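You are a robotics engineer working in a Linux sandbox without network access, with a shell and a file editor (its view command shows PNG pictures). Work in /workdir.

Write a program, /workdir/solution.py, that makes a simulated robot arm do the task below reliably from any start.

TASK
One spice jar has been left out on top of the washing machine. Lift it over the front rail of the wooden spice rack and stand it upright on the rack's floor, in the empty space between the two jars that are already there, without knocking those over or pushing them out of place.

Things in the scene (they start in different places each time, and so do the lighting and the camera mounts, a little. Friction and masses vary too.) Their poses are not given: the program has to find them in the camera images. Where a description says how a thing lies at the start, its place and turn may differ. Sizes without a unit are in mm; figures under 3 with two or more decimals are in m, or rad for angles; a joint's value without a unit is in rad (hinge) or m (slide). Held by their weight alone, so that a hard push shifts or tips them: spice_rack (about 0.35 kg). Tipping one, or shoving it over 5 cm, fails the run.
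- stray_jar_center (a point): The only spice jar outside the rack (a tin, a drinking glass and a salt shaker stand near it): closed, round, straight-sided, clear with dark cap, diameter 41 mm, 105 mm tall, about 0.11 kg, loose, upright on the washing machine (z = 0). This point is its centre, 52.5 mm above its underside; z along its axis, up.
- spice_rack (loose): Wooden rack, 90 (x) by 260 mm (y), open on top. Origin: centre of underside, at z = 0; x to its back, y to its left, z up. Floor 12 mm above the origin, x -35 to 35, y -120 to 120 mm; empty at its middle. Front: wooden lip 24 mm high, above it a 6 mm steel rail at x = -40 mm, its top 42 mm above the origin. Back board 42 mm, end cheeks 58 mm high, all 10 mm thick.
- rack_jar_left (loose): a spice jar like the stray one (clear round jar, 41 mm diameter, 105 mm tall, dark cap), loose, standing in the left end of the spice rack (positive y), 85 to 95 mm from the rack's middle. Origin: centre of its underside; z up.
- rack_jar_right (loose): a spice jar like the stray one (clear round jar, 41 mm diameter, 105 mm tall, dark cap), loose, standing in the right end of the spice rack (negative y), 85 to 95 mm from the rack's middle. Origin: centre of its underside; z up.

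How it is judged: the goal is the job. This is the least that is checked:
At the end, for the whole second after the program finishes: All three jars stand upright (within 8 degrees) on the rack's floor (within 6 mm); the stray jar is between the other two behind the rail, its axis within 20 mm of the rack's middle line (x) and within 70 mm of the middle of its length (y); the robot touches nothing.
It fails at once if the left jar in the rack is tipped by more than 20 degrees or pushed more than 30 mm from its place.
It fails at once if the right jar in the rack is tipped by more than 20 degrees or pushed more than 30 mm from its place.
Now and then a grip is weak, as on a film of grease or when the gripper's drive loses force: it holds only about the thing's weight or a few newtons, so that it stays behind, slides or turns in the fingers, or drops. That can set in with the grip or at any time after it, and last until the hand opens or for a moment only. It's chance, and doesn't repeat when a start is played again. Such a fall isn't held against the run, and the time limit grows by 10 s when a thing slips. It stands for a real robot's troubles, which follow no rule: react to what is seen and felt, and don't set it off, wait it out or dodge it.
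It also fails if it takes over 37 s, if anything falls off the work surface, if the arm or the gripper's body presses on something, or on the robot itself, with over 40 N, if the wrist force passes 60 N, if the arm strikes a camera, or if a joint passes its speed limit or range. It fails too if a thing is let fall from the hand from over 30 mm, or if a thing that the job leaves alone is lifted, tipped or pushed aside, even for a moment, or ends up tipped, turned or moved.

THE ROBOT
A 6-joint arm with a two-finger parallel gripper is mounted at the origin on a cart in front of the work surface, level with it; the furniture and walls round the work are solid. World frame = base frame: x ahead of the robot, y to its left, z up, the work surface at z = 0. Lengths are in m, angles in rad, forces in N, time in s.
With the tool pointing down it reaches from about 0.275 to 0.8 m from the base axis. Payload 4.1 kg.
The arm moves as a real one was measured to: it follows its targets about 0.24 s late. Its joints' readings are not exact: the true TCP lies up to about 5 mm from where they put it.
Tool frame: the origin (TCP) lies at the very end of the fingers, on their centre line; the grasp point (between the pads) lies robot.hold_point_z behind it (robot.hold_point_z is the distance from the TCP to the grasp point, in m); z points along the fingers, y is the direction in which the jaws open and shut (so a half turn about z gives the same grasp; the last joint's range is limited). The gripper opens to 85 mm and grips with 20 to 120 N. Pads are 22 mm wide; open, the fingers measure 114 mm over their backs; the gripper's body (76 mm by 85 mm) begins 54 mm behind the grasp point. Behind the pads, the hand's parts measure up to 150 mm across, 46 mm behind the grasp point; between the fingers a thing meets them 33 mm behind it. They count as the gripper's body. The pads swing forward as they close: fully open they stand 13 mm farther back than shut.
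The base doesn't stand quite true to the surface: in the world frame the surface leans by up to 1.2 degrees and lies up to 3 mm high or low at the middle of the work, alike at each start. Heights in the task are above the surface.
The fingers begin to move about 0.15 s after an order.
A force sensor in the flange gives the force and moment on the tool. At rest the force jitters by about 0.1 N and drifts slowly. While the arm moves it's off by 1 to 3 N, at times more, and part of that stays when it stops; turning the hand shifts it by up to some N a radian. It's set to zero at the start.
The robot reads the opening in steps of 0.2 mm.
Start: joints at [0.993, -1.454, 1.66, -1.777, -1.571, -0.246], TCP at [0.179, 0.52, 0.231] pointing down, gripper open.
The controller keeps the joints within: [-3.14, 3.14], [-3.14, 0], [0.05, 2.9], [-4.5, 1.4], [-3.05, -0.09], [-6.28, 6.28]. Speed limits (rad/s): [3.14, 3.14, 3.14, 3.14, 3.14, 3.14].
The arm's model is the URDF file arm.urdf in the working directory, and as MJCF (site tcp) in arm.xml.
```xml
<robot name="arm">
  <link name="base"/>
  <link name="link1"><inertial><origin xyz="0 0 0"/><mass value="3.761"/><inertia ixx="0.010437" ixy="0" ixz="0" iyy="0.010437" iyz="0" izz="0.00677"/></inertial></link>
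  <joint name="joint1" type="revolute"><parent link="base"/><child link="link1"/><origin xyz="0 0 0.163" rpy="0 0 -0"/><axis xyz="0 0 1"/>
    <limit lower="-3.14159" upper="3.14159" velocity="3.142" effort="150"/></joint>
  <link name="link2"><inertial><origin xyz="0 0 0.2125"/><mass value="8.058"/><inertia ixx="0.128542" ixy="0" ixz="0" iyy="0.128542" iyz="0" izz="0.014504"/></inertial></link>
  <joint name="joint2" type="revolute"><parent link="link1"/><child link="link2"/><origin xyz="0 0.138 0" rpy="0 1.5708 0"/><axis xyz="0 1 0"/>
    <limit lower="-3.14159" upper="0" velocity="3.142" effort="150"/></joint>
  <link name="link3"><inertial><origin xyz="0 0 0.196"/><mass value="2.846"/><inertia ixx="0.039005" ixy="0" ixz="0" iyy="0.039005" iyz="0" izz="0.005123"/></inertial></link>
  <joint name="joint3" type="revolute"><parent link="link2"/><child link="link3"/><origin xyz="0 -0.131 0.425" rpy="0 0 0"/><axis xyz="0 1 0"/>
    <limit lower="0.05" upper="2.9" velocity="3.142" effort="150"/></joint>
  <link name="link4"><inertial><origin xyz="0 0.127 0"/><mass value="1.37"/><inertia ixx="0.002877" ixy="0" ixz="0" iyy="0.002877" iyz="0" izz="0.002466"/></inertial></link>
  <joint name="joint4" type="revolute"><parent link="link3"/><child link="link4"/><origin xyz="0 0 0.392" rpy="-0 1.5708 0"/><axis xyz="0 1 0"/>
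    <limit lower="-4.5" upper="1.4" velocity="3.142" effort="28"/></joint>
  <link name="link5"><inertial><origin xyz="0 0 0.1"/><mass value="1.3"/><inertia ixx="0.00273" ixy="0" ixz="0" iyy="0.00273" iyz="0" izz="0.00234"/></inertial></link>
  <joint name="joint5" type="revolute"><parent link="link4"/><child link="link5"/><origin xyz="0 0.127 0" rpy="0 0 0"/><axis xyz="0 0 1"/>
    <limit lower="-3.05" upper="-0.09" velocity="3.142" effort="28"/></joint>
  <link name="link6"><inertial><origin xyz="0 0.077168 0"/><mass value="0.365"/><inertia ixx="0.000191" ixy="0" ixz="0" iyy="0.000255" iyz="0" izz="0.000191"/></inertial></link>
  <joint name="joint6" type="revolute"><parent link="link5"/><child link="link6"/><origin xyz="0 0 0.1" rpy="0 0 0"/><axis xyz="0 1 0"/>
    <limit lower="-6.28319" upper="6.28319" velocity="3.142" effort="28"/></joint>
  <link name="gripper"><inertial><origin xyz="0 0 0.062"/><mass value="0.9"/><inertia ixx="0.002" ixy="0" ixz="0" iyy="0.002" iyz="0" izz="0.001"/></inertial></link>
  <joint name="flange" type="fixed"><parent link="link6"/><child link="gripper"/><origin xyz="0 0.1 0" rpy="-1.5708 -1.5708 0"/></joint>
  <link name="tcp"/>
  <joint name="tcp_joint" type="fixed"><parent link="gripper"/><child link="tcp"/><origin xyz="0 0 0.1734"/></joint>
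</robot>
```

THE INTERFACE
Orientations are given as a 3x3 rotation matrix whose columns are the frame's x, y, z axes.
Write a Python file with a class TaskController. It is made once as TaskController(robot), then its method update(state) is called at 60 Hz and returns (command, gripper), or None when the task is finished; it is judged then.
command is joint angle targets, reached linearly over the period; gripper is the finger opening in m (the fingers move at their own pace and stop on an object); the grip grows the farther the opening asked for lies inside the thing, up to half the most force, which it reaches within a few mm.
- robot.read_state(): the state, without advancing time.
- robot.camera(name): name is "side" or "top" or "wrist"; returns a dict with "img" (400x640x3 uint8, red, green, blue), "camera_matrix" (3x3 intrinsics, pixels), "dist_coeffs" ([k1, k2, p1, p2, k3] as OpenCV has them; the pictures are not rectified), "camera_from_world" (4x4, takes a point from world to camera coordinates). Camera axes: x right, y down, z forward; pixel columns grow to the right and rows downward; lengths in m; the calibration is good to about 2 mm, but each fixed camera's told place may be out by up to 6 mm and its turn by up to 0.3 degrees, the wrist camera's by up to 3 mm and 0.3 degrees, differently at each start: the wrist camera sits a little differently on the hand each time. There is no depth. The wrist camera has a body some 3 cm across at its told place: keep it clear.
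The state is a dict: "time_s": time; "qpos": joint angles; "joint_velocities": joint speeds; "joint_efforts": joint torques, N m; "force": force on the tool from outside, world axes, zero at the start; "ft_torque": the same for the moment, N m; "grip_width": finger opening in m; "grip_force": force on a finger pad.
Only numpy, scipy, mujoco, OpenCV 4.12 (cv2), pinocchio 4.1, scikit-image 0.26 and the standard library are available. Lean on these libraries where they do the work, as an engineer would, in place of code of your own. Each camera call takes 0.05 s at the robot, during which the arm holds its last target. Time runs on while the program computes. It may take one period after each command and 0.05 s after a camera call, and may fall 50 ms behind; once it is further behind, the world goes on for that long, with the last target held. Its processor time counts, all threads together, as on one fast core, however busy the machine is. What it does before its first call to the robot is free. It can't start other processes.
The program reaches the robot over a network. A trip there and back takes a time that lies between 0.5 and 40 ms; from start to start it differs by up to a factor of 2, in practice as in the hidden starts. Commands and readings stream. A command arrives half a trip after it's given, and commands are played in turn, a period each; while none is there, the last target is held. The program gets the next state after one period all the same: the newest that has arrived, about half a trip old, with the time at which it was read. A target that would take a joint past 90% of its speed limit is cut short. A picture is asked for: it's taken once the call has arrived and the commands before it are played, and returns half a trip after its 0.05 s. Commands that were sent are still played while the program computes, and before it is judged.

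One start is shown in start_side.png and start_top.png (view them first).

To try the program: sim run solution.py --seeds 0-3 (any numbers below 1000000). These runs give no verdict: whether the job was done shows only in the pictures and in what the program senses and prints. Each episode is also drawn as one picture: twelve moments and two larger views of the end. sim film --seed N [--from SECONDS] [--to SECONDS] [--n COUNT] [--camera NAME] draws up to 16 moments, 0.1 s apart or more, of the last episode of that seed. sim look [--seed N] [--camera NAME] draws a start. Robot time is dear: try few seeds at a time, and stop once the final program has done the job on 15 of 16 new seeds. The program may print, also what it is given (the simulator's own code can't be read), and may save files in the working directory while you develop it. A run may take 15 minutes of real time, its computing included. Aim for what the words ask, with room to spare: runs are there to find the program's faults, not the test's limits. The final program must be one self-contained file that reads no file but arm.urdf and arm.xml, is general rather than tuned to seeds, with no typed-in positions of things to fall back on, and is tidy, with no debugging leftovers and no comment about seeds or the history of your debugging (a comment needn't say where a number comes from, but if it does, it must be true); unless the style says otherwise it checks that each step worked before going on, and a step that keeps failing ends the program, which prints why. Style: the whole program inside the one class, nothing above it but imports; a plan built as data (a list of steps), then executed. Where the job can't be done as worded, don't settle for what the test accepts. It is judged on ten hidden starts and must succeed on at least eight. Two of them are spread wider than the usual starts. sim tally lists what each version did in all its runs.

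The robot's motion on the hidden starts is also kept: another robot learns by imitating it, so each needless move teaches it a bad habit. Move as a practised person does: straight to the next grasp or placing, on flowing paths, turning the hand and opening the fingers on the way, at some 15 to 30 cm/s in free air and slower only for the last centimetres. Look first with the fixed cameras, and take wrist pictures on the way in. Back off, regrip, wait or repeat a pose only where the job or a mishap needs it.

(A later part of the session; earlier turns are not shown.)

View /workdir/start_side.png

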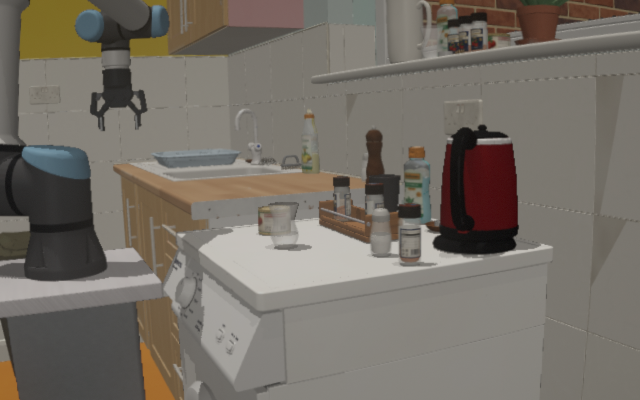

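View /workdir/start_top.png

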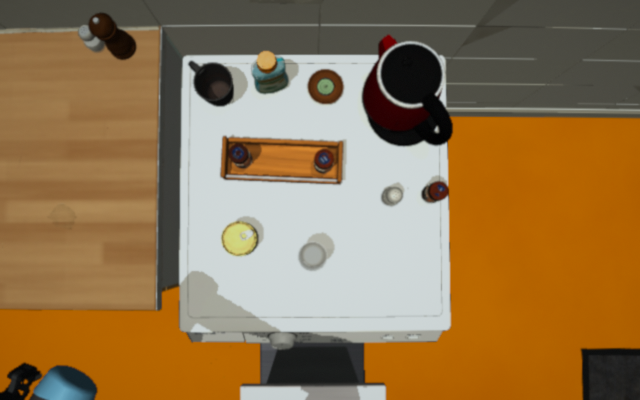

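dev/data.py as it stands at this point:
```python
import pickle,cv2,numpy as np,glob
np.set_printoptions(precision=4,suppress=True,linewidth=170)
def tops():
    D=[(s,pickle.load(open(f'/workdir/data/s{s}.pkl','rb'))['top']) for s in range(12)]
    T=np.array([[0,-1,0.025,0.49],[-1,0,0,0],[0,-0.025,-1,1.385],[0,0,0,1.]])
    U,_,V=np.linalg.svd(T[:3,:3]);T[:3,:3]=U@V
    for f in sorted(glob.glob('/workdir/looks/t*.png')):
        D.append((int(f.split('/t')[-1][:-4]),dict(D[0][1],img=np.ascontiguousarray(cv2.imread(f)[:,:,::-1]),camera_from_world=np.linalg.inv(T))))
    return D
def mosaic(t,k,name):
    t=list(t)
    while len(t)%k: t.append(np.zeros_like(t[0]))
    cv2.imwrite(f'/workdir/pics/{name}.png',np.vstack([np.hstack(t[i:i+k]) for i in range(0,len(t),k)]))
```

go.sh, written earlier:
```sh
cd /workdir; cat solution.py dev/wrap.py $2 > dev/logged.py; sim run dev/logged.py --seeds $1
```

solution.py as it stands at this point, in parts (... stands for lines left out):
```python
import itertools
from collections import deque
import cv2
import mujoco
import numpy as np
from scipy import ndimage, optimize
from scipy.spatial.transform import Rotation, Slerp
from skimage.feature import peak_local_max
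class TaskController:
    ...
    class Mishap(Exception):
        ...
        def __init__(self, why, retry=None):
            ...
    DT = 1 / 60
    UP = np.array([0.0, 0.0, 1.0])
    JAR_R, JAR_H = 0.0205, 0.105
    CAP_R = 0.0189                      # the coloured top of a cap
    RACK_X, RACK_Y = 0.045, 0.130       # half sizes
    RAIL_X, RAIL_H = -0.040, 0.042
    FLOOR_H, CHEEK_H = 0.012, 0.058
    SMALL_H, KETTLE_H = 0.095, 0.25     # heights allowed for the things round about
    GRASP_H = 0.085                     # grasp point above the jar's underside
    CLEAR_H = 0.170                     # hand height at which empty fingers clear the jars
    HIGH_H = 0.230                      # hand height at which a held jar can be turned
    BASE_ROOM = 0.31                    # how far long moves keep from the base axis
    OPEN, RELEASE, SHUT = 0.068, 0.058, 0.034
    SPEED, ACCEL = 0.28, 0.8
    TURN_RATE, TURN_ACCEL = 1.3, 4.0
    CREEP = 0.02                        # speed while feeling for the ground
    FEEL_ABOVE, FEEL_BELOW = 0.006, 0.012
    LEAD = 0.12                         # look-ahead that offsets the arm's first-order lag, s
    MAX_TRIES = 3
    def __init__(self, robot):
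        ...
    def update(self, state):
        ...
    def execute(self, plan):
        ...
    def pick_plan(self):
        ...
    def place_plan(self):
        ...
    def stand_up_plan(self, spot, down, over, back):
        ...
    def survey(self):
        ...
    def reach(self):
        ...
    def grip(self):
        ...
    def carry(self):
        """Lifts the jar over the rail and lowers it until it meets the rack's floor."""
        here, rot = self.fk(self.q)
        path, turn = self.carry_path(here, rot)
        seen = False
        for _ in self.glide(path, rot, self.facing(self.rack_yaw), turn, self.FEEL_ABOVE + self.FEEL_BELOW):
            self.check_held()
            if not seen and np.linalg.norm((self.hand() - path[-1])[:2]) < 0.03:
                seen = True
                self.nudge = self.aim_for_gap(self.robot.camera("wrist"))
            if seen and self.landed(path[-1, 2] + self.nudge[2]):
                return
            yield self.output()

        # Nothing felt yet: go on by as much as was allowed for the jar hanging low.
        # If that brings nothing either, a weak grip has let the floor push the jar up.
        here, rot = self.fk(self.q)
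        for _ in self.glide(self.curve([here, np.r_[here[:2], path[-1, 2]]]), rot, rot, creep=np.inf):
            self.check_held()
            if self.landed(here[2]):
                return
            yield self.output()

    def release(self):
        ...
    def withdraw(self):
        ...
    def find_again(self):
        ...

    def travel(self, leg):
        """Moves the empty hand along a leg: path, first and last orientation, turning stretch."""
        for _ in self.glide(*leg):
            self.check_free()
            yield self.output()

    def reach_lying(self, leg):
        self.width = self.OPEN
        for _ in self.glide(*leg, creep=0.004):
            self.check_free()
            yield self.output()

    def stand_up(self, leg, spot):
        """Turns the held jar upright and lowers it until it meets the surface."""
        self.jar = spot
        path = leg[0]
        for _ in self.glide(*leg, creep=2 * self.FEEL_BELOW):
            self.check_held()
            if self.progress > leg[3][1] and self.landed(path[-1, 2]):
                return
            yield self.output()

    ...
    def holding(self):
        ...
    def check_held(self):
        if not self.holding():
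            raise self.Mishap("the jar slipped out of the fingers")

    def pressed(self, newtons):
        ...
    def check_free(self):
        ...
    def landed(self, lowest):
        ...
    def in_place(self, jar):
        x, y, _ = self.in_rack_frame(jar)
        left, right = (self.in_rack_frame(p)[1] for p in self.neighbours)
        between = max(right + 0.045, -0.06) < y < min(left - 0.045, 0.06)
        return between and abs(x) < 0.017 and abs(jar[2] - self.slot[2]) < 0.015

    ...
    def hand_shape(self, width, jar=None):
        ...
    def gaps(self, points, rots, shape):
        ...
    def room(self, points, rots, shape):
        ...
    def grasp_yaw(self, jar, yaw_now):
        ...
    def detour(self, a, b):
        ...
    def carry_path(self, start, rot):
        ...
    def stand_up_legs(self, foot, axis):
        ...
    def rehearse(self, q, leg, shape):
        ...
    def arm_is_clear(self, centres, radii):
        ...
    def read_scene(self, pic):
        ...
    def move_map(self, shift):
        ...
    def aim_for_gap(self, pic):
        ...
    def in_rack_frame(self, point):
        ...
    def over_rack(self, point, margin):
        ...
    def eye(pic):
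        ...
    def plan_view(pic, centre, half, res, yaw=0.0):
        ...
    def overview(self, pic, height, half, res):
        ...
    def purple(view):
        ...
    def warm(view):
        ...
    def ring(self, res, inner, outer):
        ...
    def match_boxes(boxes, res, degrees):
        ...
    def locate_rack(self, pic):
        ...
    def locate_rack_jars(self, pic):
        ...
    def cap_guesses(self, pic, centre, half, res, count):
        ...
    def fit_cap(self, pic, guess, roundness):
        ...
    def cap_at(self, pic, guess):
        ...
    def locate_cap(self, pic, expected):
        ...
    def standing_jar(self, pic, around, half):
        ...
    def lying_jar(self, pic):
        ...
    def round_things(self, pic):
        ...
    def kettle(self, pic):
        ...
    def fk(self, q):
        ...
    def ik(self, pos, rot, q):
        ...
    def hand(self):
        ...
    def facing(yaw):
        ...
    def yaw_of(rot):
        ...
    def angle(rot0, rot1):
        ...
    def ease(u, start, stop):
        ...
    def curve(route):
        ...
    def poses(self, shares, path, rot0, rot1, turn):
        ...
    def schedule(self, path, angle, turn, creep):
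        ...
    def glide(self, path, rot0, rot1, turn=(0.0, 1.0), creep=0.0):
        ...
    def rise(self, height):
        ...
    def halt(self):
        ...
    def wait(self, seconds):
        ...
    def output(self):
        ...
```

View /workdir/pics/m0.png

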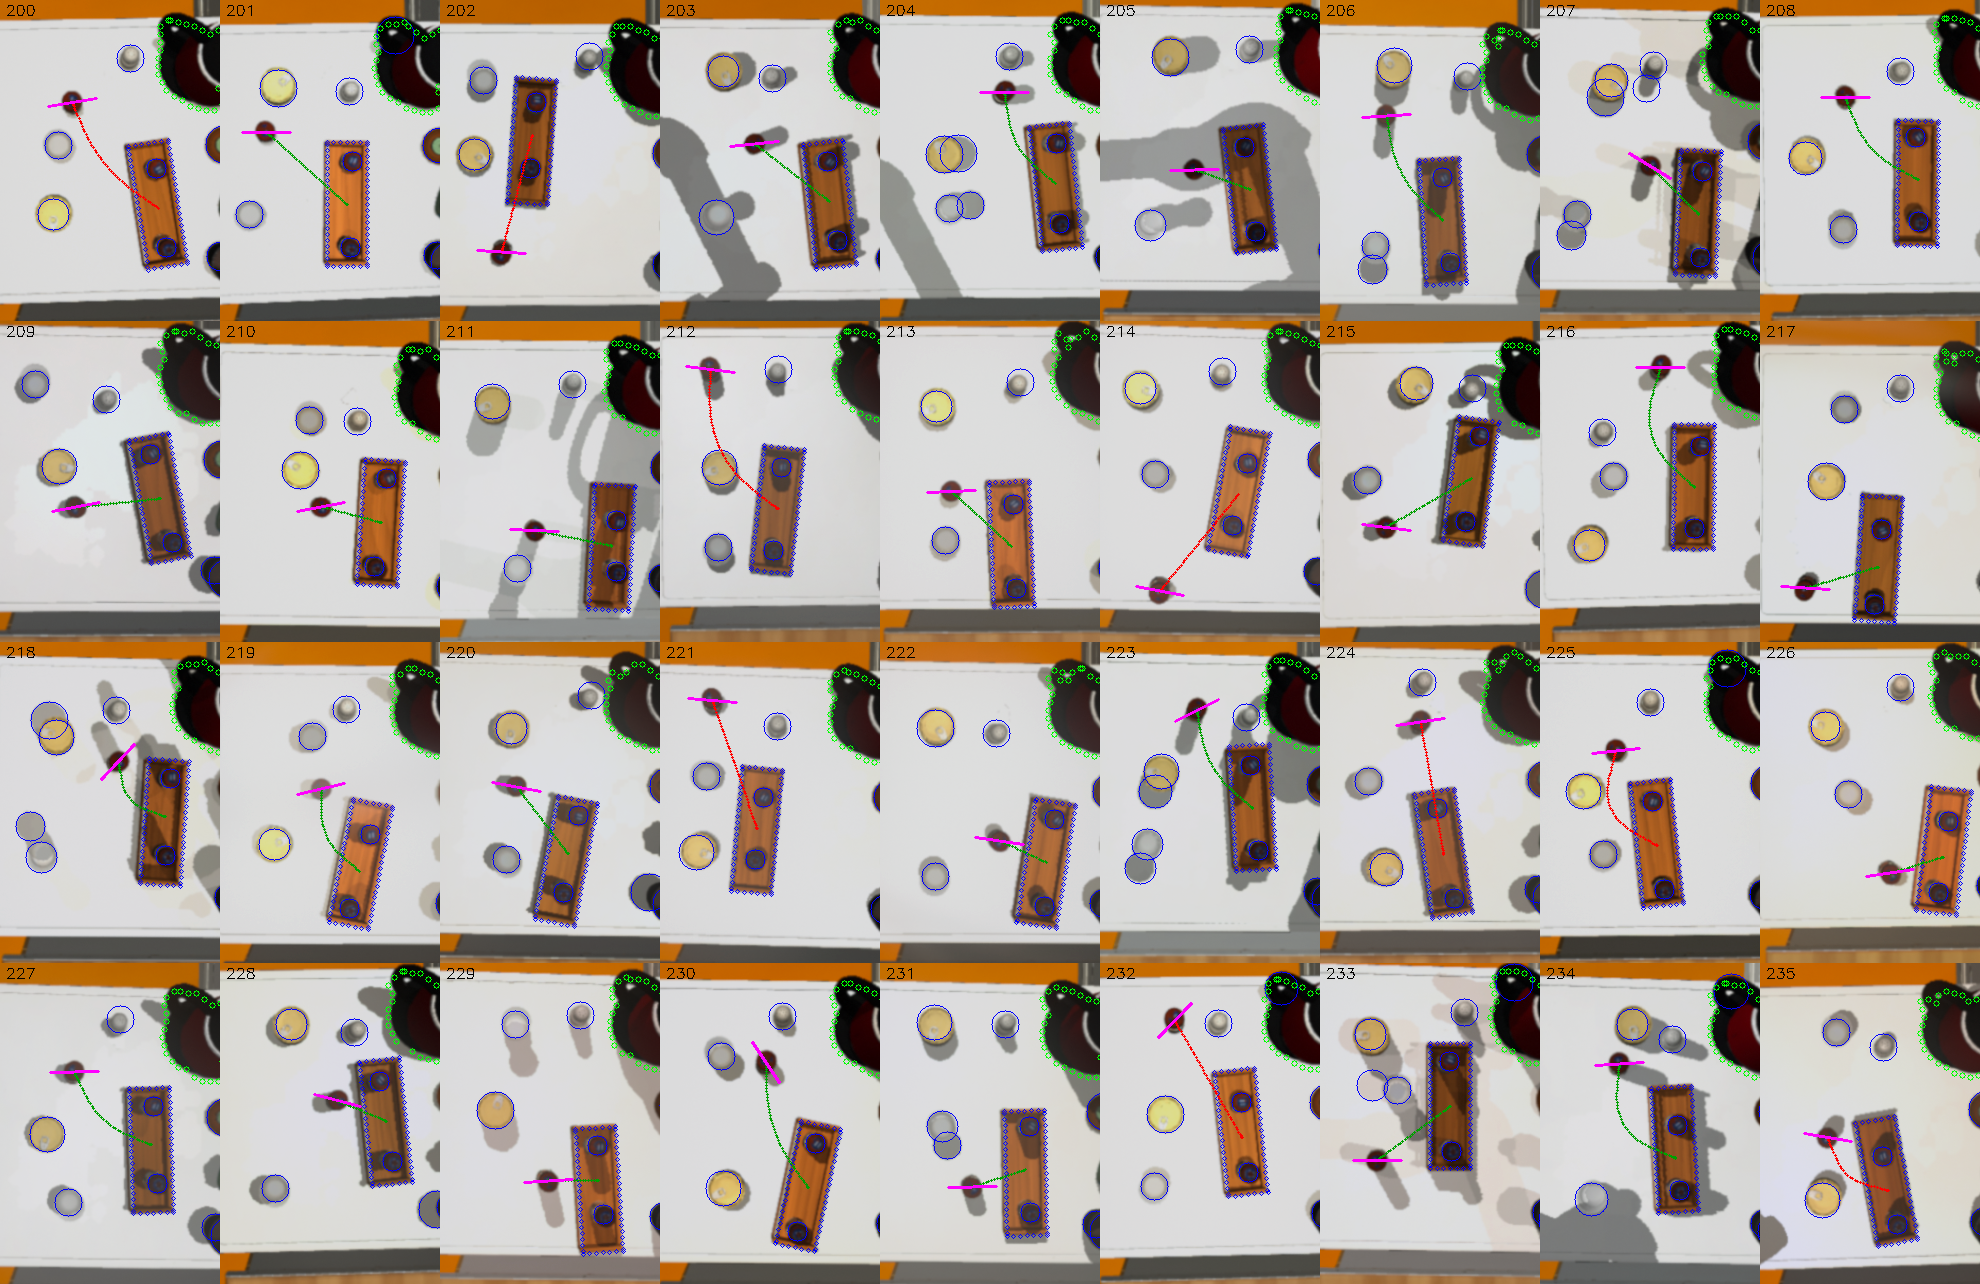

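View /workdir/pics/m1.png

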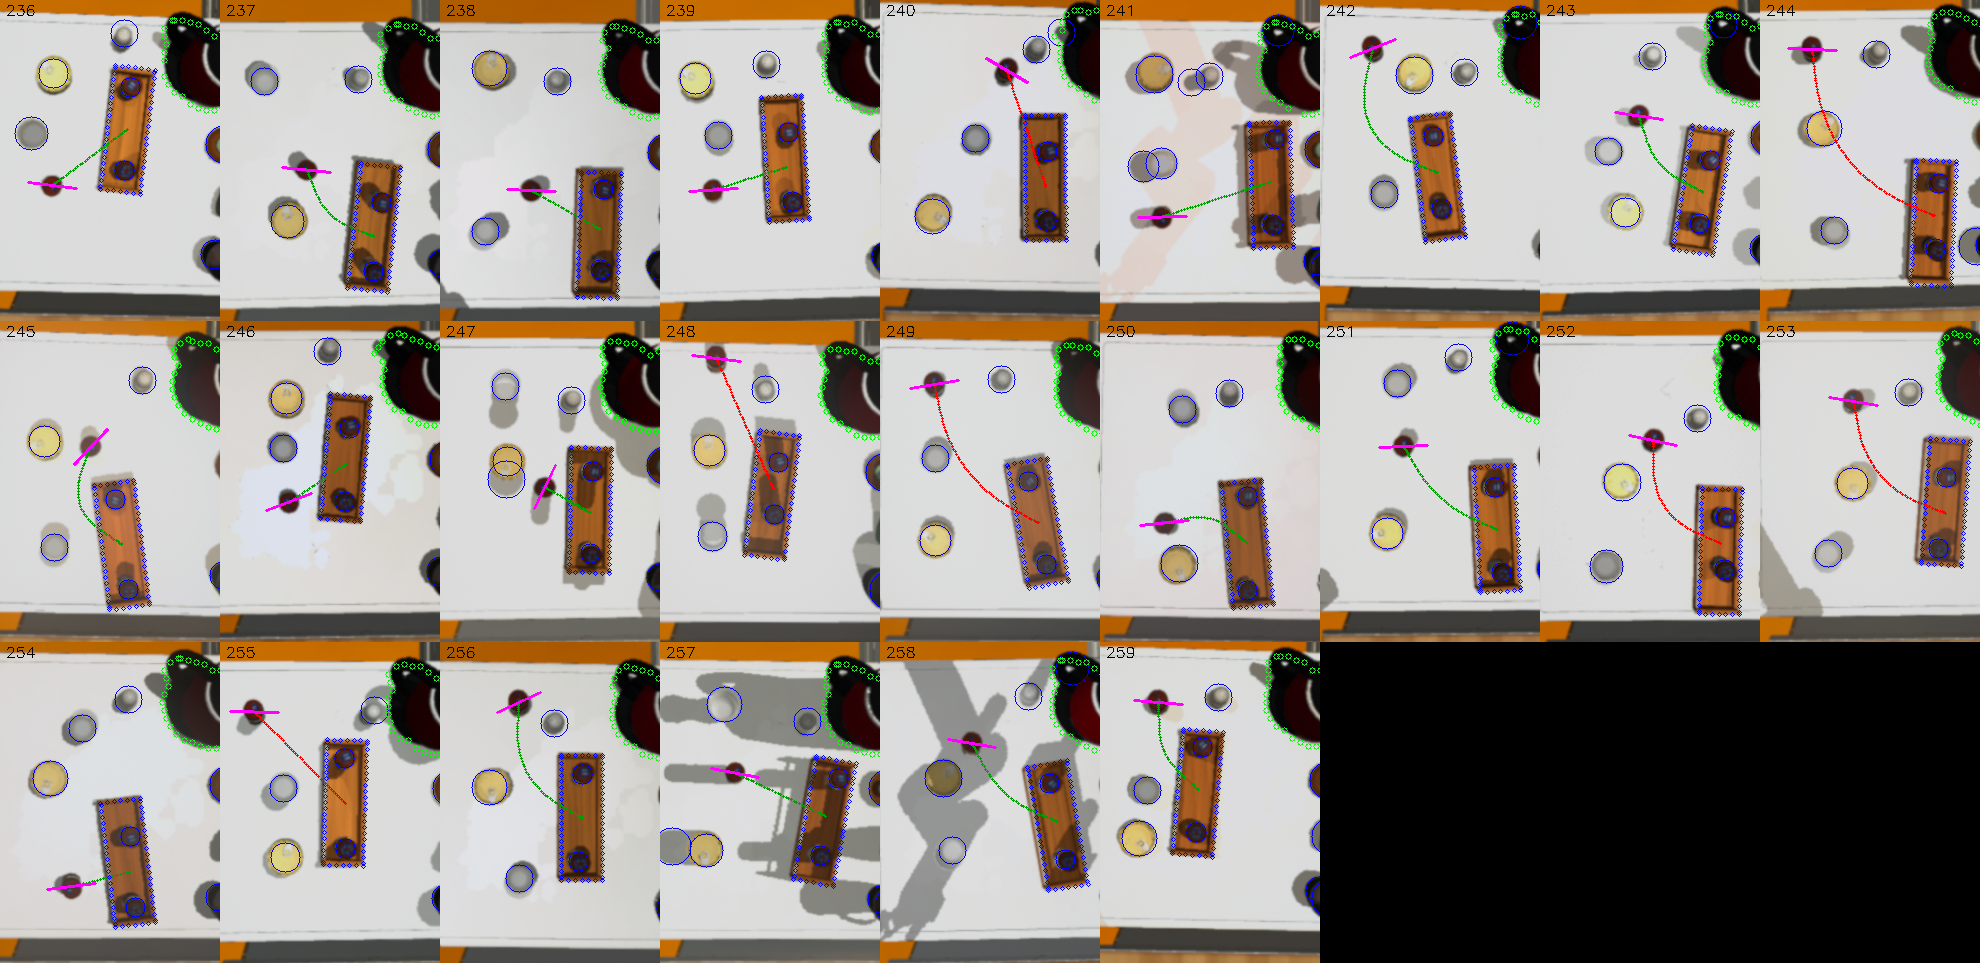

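```bash
cd /workdir; python3 - <<'E'
s=open('solution.py').read()
s=s.replace('''        if not self.holding():
            raise self.Mishap("the jar slipped out of the fingers")
''','''        """If the jar is gone, opens and stops going down, so as not to press on it."""
        if not self.holding():
            self.width = self.OPEN
            if self.fk(self.q)[0][2] < self.hand()[2]:
                self.halt()
            raise self.Mishap("the jar slipped out of the fingers")
''')
s=s.replace('''        between = max(right + 0.045, -0.06) < y < min(left - 0.045, 0.06)
''','''        apart = min(0.045, (left - right) / 2 - 0.007)
        between = max(right + apart, -0.06) < y < min(left - apart, 0.06)
''')
s=s.replace('''        path = leg[0]
        for _ in self.glide(*leg, creep=2 * self.FEEL_BELOW):
            self.check_held()
            if self.progress > leg[3][1] and''','''        path, _, _, (_, turned) = leg
        for _ in self.glide(*leg, creep=2 * self.FEEL_BELOW):
            self.check_held()
            if self.progress > turned and''')
s=s.replace('''    def reach_lying(self, leg):
''','''    def reach_lying(self, leg):
        """Comes down round the lying jar, slowly at the end, where the surface is near."""
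''')
s=s.replace('''        # If that brings nothing either, a weak grip has let the floor push the jar up.
''','''        # A weak grip may pass on no force at all; withdraw checks the outcome by sight.
''')
open('solution.py','w').write(s)
import numpy as np,sys
from solution import *
class R: hold_point_z=.0187
c=TaskController(R());c.q=np.array([0.993,-1.454,1.66,-1.777,-1.571,-0.246]);h,r=c.fk(c.q)
for d in (0,1e-7,1e-5,1e-3,.03,-1e-4):
    print(d,sum(1 for _ in c.glide(c.curve([h,h-[0,0,d]]),r,r,creep=np.inf)),np.isfinite(c.command).all())
E
bash dev/go.sh 118,125,211,247 | grep -v drawn; sim tally | tail -2; sim film --seed 118 --from 3.4 --to 5 --n 8 --camera wrist
```

```text
0 8 True
1e-07 8 True
1e-05 8 True
0.001 13 True
0.03 108 True
-0.0001 9 True
seed 118: ran (10.08 s, 0.06 s of it while the program computed)
  peaks (forces smoothed over 0.04 s; joint_speed as a share of its limit): {'wrist_N': 19.87, 'joint_speed': 0.56}
  printed:
    Done: the jar stands in the rack.
    log 0.556_-0.162
seed 125: ran (9.73 s, 0.06 s of it while the program computed)
  peaks (forces smoothed over 0.04 s; joint_speed as a share of its limit): {'wrist_N': 18.54, 'joint_speed': 0.24}
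  printed:
    Done: the jar stands in the rack.
    log 0.510_-0.185
seed 211: ran (8.22 s, 0.06 s of it while the program computed)
  peaks (forces smoothed over 0.04 s; joint_speed as a share of its limit): {'wrist_N': 18.09, 'joint_speed': 0.29}
  printed:
    Done: the jar stands in the rack.
    log 0.518_0.096
seed 247: ran (8.73 s, 0.07 s of it while the program computed)
  peaks (forces smoothed over 0.04 s; joint_speed as a share of its limit): {'wrist_N': 17.04, 'joint_speed': 0.38}
  printed:
    Done: the jar stands in the rack.
    log 0.545_0.015
4 run
version 10, dev/logged.py: 4 runs, on seeds 118,125,211,247; peak wrist force 20 N, highest fall 0 mm, largest shift of a thing to be left alone 0 mm
The program as it stands hasn't run.
picture: /workdir/pics/part_2_118.png
```

View /workdir/pics/part_2_118.png

```bash
cd /workdir; grep -n "dbg\|print" solution.py; awk 'length>120' solution.py; sim run solution.py --seeds 5000-5007
```

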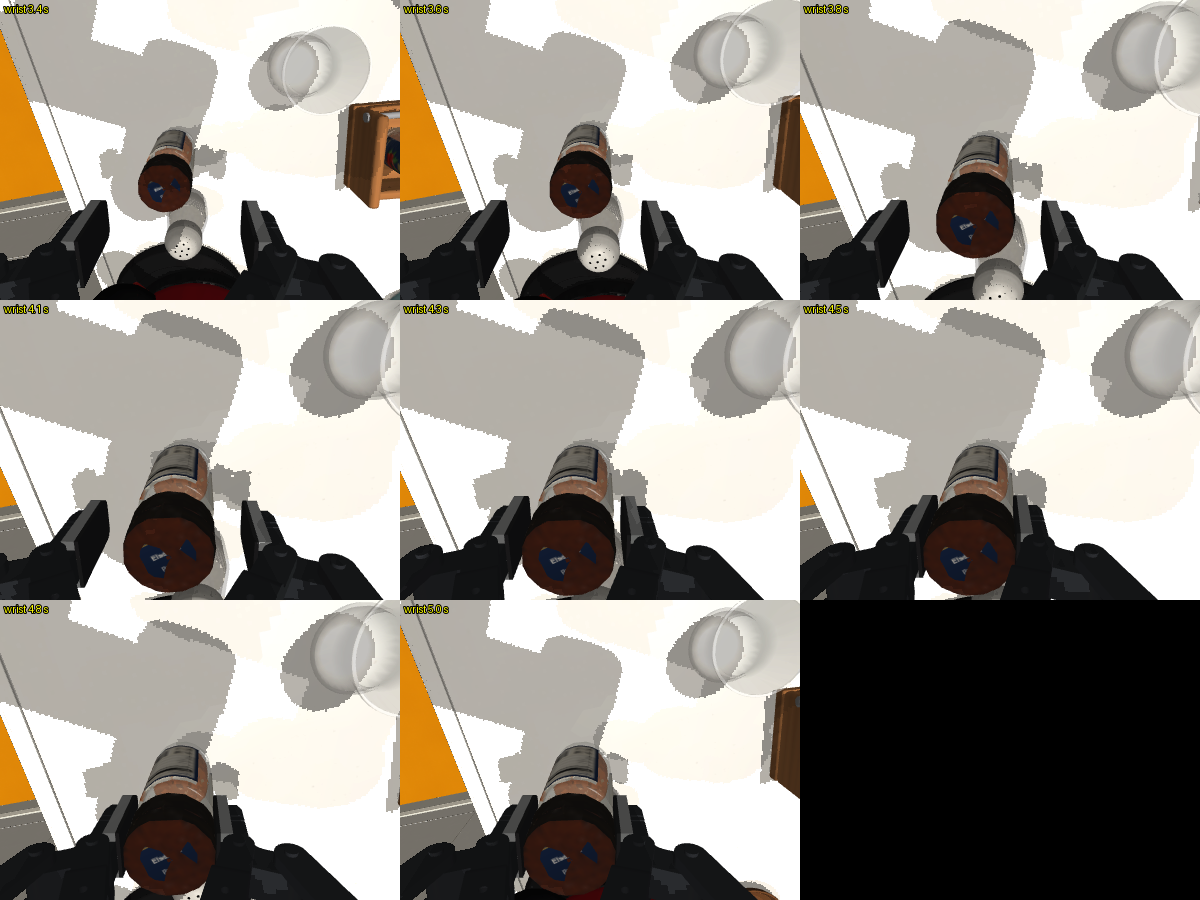

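```text
79:                print(f"{self.state['time_s']:.1f} s, {name}: {mishap}")
81:                    print(f"Giving up: step '{name}' failed {failures[name]} times.")
87:        print("Done: the jar stands in the rack.")
            side, over = self.gaps(*self.poses(np.linspace(0, 1, 48), path, rot, self.facing(self.rack_yaw), turn), shape)
seed 5000: ran (9.68 s, 0.07 s of it while the program computed)
  peaks (forces smoothed over 0.04 s; joint_speed as a share of its limit): {'wrist_N': 17.23, 'joint_speed': 0.27}
  printed:
    Done: the jar stands in the rack.
seed 5001: ran (10.12 s, 0.07 s of it while the program computed)
  peaks (forces smoothed over 0.04 s; joint_speed as a share of its limit): {'wrist_N': 6.52, 'joint_speed': 0.23}
  printed:
    Done: the jar stands in the rack.
seed 5002: ran (9.62 s, 0.06 s of it while the program computed)
  peaks (forces smoothed over 0.04 s; joint_speed as a share of its limit): {'wrist_N': 24.92, 'joint_speed': 0.3}
  printed:
    Done: the jar stands in the rack.
seed 5003: ran (8.41 s, 0.07 s of it while the program computed)
  peaks (forces smoothed over 0.04 s; joint_speed as a share of its limit): {'wrist_N': 17.08, 'joint_speed': 0.27}
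  printed:
    Done: the jar stands in the rack.
seed 5004: ran (9.09 s, 0.05 s of it while the program computed)
  peaks (forces smoothed over 0.04 s; joint_speed as a share of its limit): {'wrist_N': 24.87, 'joint_speed': 0.31}
  printed:
    Done: the jar stands in the rack.
seed 5005: ran (9.02 s, 0.06 s of it while the program computed)
  peaks (forces smoothed over 0.04 s; joint_speed as a share of its limit): {'wrist_N': 21.26, 'joint_speed': 0.3}
  printed:
    Done: the jar stands in the rack.
seed 5006: ran (8.61 s, 0.05 s of it while the program computed)
  peaks (forces smoothed over 0.04 s; joint_speed as a share of its limit): {'wrist_N': 22.43, 'joint_speed': 0.31}
  printed:
    Done: the jar stands in the rack.
seed 5007: ran (10.0 s, 0.07 s of it while the program computed)
  peaks (forces smoothed over 0.04 s; joint_speed as a share of its limit): {'wrist_N': 15.84, 'joint_speed': 0.28}
  printed:
    Done: the jar stands in the rack.
seed 5000 drawn, picture: /workdir/pics/film_72_5000.png
seed 5001 drawn, picture: /workdir/pics/film_72_5001.png
seed 5002 drawn, picture: /workdir/pics/film_72_5002.png
seed 5003 drawn, picture: /workdir/pics/film_72_5003.png
seed 5004 drawn, picture: /workdir/pics/film_72_5004.png
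seed 5005 drawn, picture: /workdir/pics/film_72_5005.png
seed 5006 drawn, picture: /workdir/pics/film_72_5006.png
seed 5007 drawn, picture: /workdir/pics/film_72_5007.png
8 run
```

```bash
cd /workdir; sim run solution.py --seeds 5008-5015 | grep -v drawn; sim tally | tail -3; python3 - <<'E'
import sys;sys.path.insert(0,'dev')
from data import *
t=[]
for s in range(5000,5016):
    im=cv2.imread(sorted(glob.glob(f'pics/film_*_{s}.png'))[-1])
    a=np.hstack([im[675:1125,130:430],cv2.resize(im[500:650,990:1170],(360,300)).copy().repeat(1,0)[:300].tolist() and np.vstack([cv2.resize(im[500:650,990:1170],(330,275)),cv2.resize(im[730:1040,760:1060],(330,175))])])
    a=np.ascontiguousarray(a);cv2.putText(a,str(s),(5,20),0,.7,(0,0,255),2);t.append(cv2.resize(a,None,fx=.78,fy=.78,interpolation=cv2.INTER_AREA))
mosaic(t,4,'z')
E
```

View /workdir/pics/z.png

```text
seed 5008: ran (9.16 s, 0.07 s of it while the program computed)
  peaks (forces smoothed over 0.04 s; joint_speed as a share of its limit): {'wrist_N': 23.25, 'joint_speed': 0.29}
  printed:
    Done: the jar stands in the rack.
seed 5009: ran (8.49 s, 0.07 s of it while the program computed)
  peaks (forces smoothed over 0.04 s; joint_speed as a share of its limit): {'wrist_N': 18.09, 'joint_speed': 0.26}
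  printed:
    Done: the jar stands in the rack.
seed 5010: ran (8.32 s, 0.07 s of it while the program computed)
  peaks (forces smoothed over 0.04 s; joint_speed as a share of its limit): {'wrist_N': 18.36, 'joint_speed': 0.24}
  printed:
    Done: the jar stands in the rack.
seed 5011: ran (8.67 s, 0.07 s of it while the program computed)
  peaks (forces smoothed over 0.04 s; joint_speed as a share of its limit): {'wrist_N': 20.16, 'joint_speed': 0.24}
  printed:
    Done: the jar stands in the rack.
seed 5012: ran (8.22 s, 0.07 s of it while the program computed)
  peaks (forces smoothed over 0.04 s; joint_speed as a share of its limit): {'wrist_N': 18.11, 'joint_speed': 0.31}
  printed:
    Done: the jar stands in the rack.
seed 5013: ran (9.48 s, 0.06 s of it while the program computed)
  peaks (forces smoothed over 0.04 s; joint_speed as a share of its limit): {'wrist_N': 6.96, 'joint_speed': 0.3}
  printed:
    Done: the jar stands in the rack.
seed 5014: ran (11.54 s, 0.06 s of it while the program computed)
  peaks (forces smoothed over 0.04 s; joint_speed as a share of its limit): {'wrist_N': 20.25, 'joint_speed': 0.3}
  printed:
    4.6 s, carry: the jar slipped out of the fingers
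    Done: the jar stands in the rack.
seed 5015: ran (10.26 s, 0.07 s of it while the program computed)
  peaks (forces smoothed over 0.04 s; joint_speed as a share of its limit): {'wrist_N': 17.92, 'joint_speed': 0.22}
  printed:
    Done: the jar stands in the rack.
8 run
version 9, dev/logged.py: 4 runs, on seeds 2,6,100,122; peak wrist force 22 N, highest fall 0 mm, largest shift of a thing to be left alone 0 mm
version 10, dev/logged.py: 4 runs, on seeds 118,125,211,247; peak wrist force 20 N, highest fall 0 mm, largest shift of a thing to be left alone 0 mm
version 11, solution.py as it stands: 16 runs, on seeds 5000-5015; peak wrist force 25 N, highest fall 0 mm, largest shift of a thing to be left alone 1 mm
```

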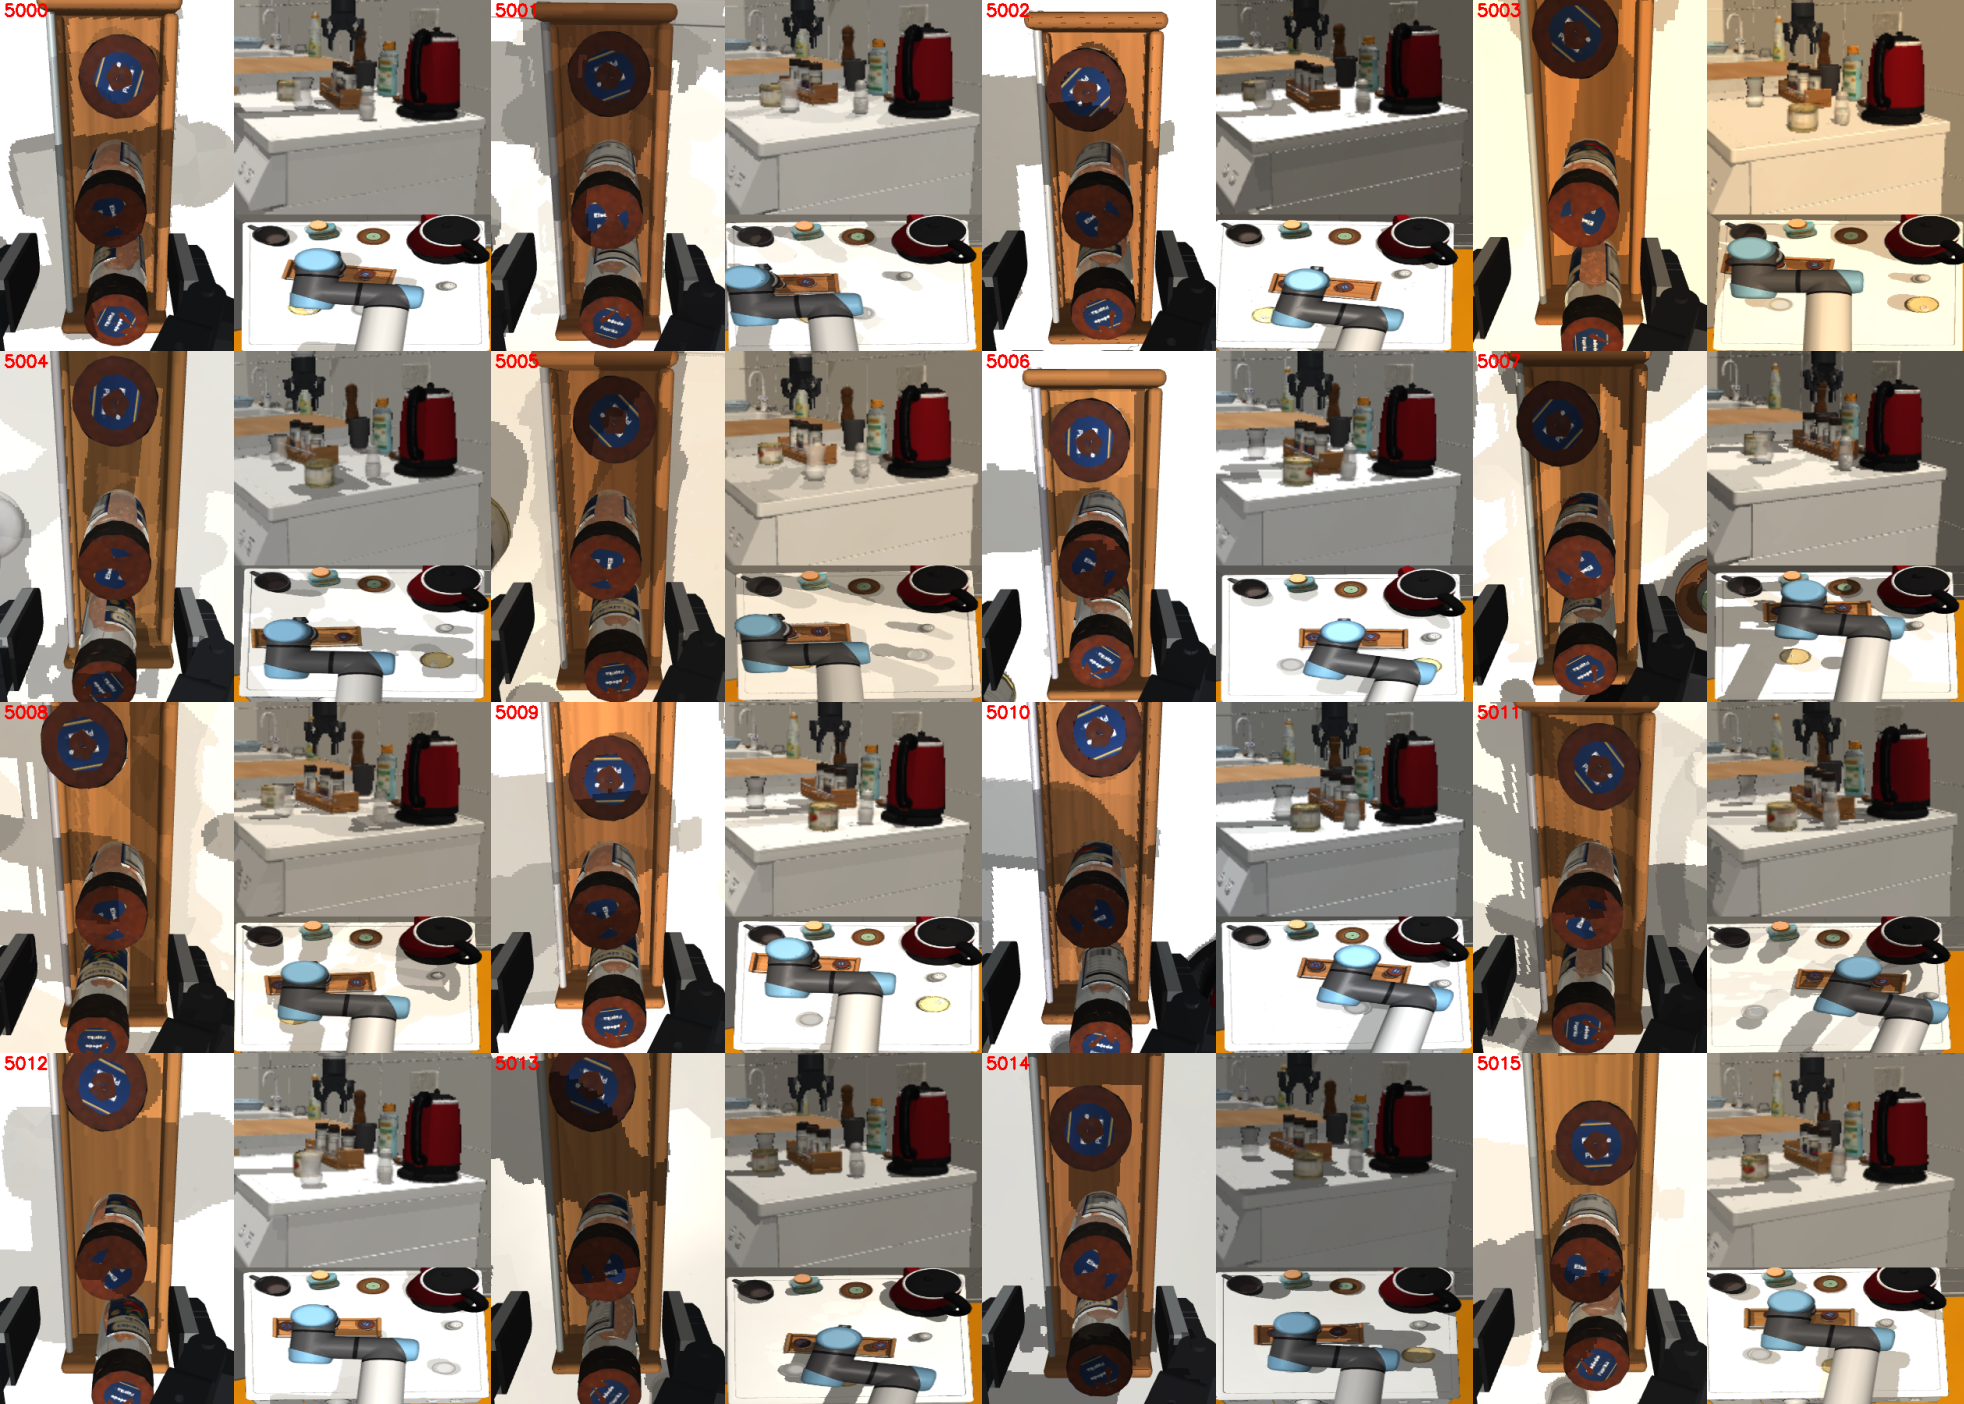

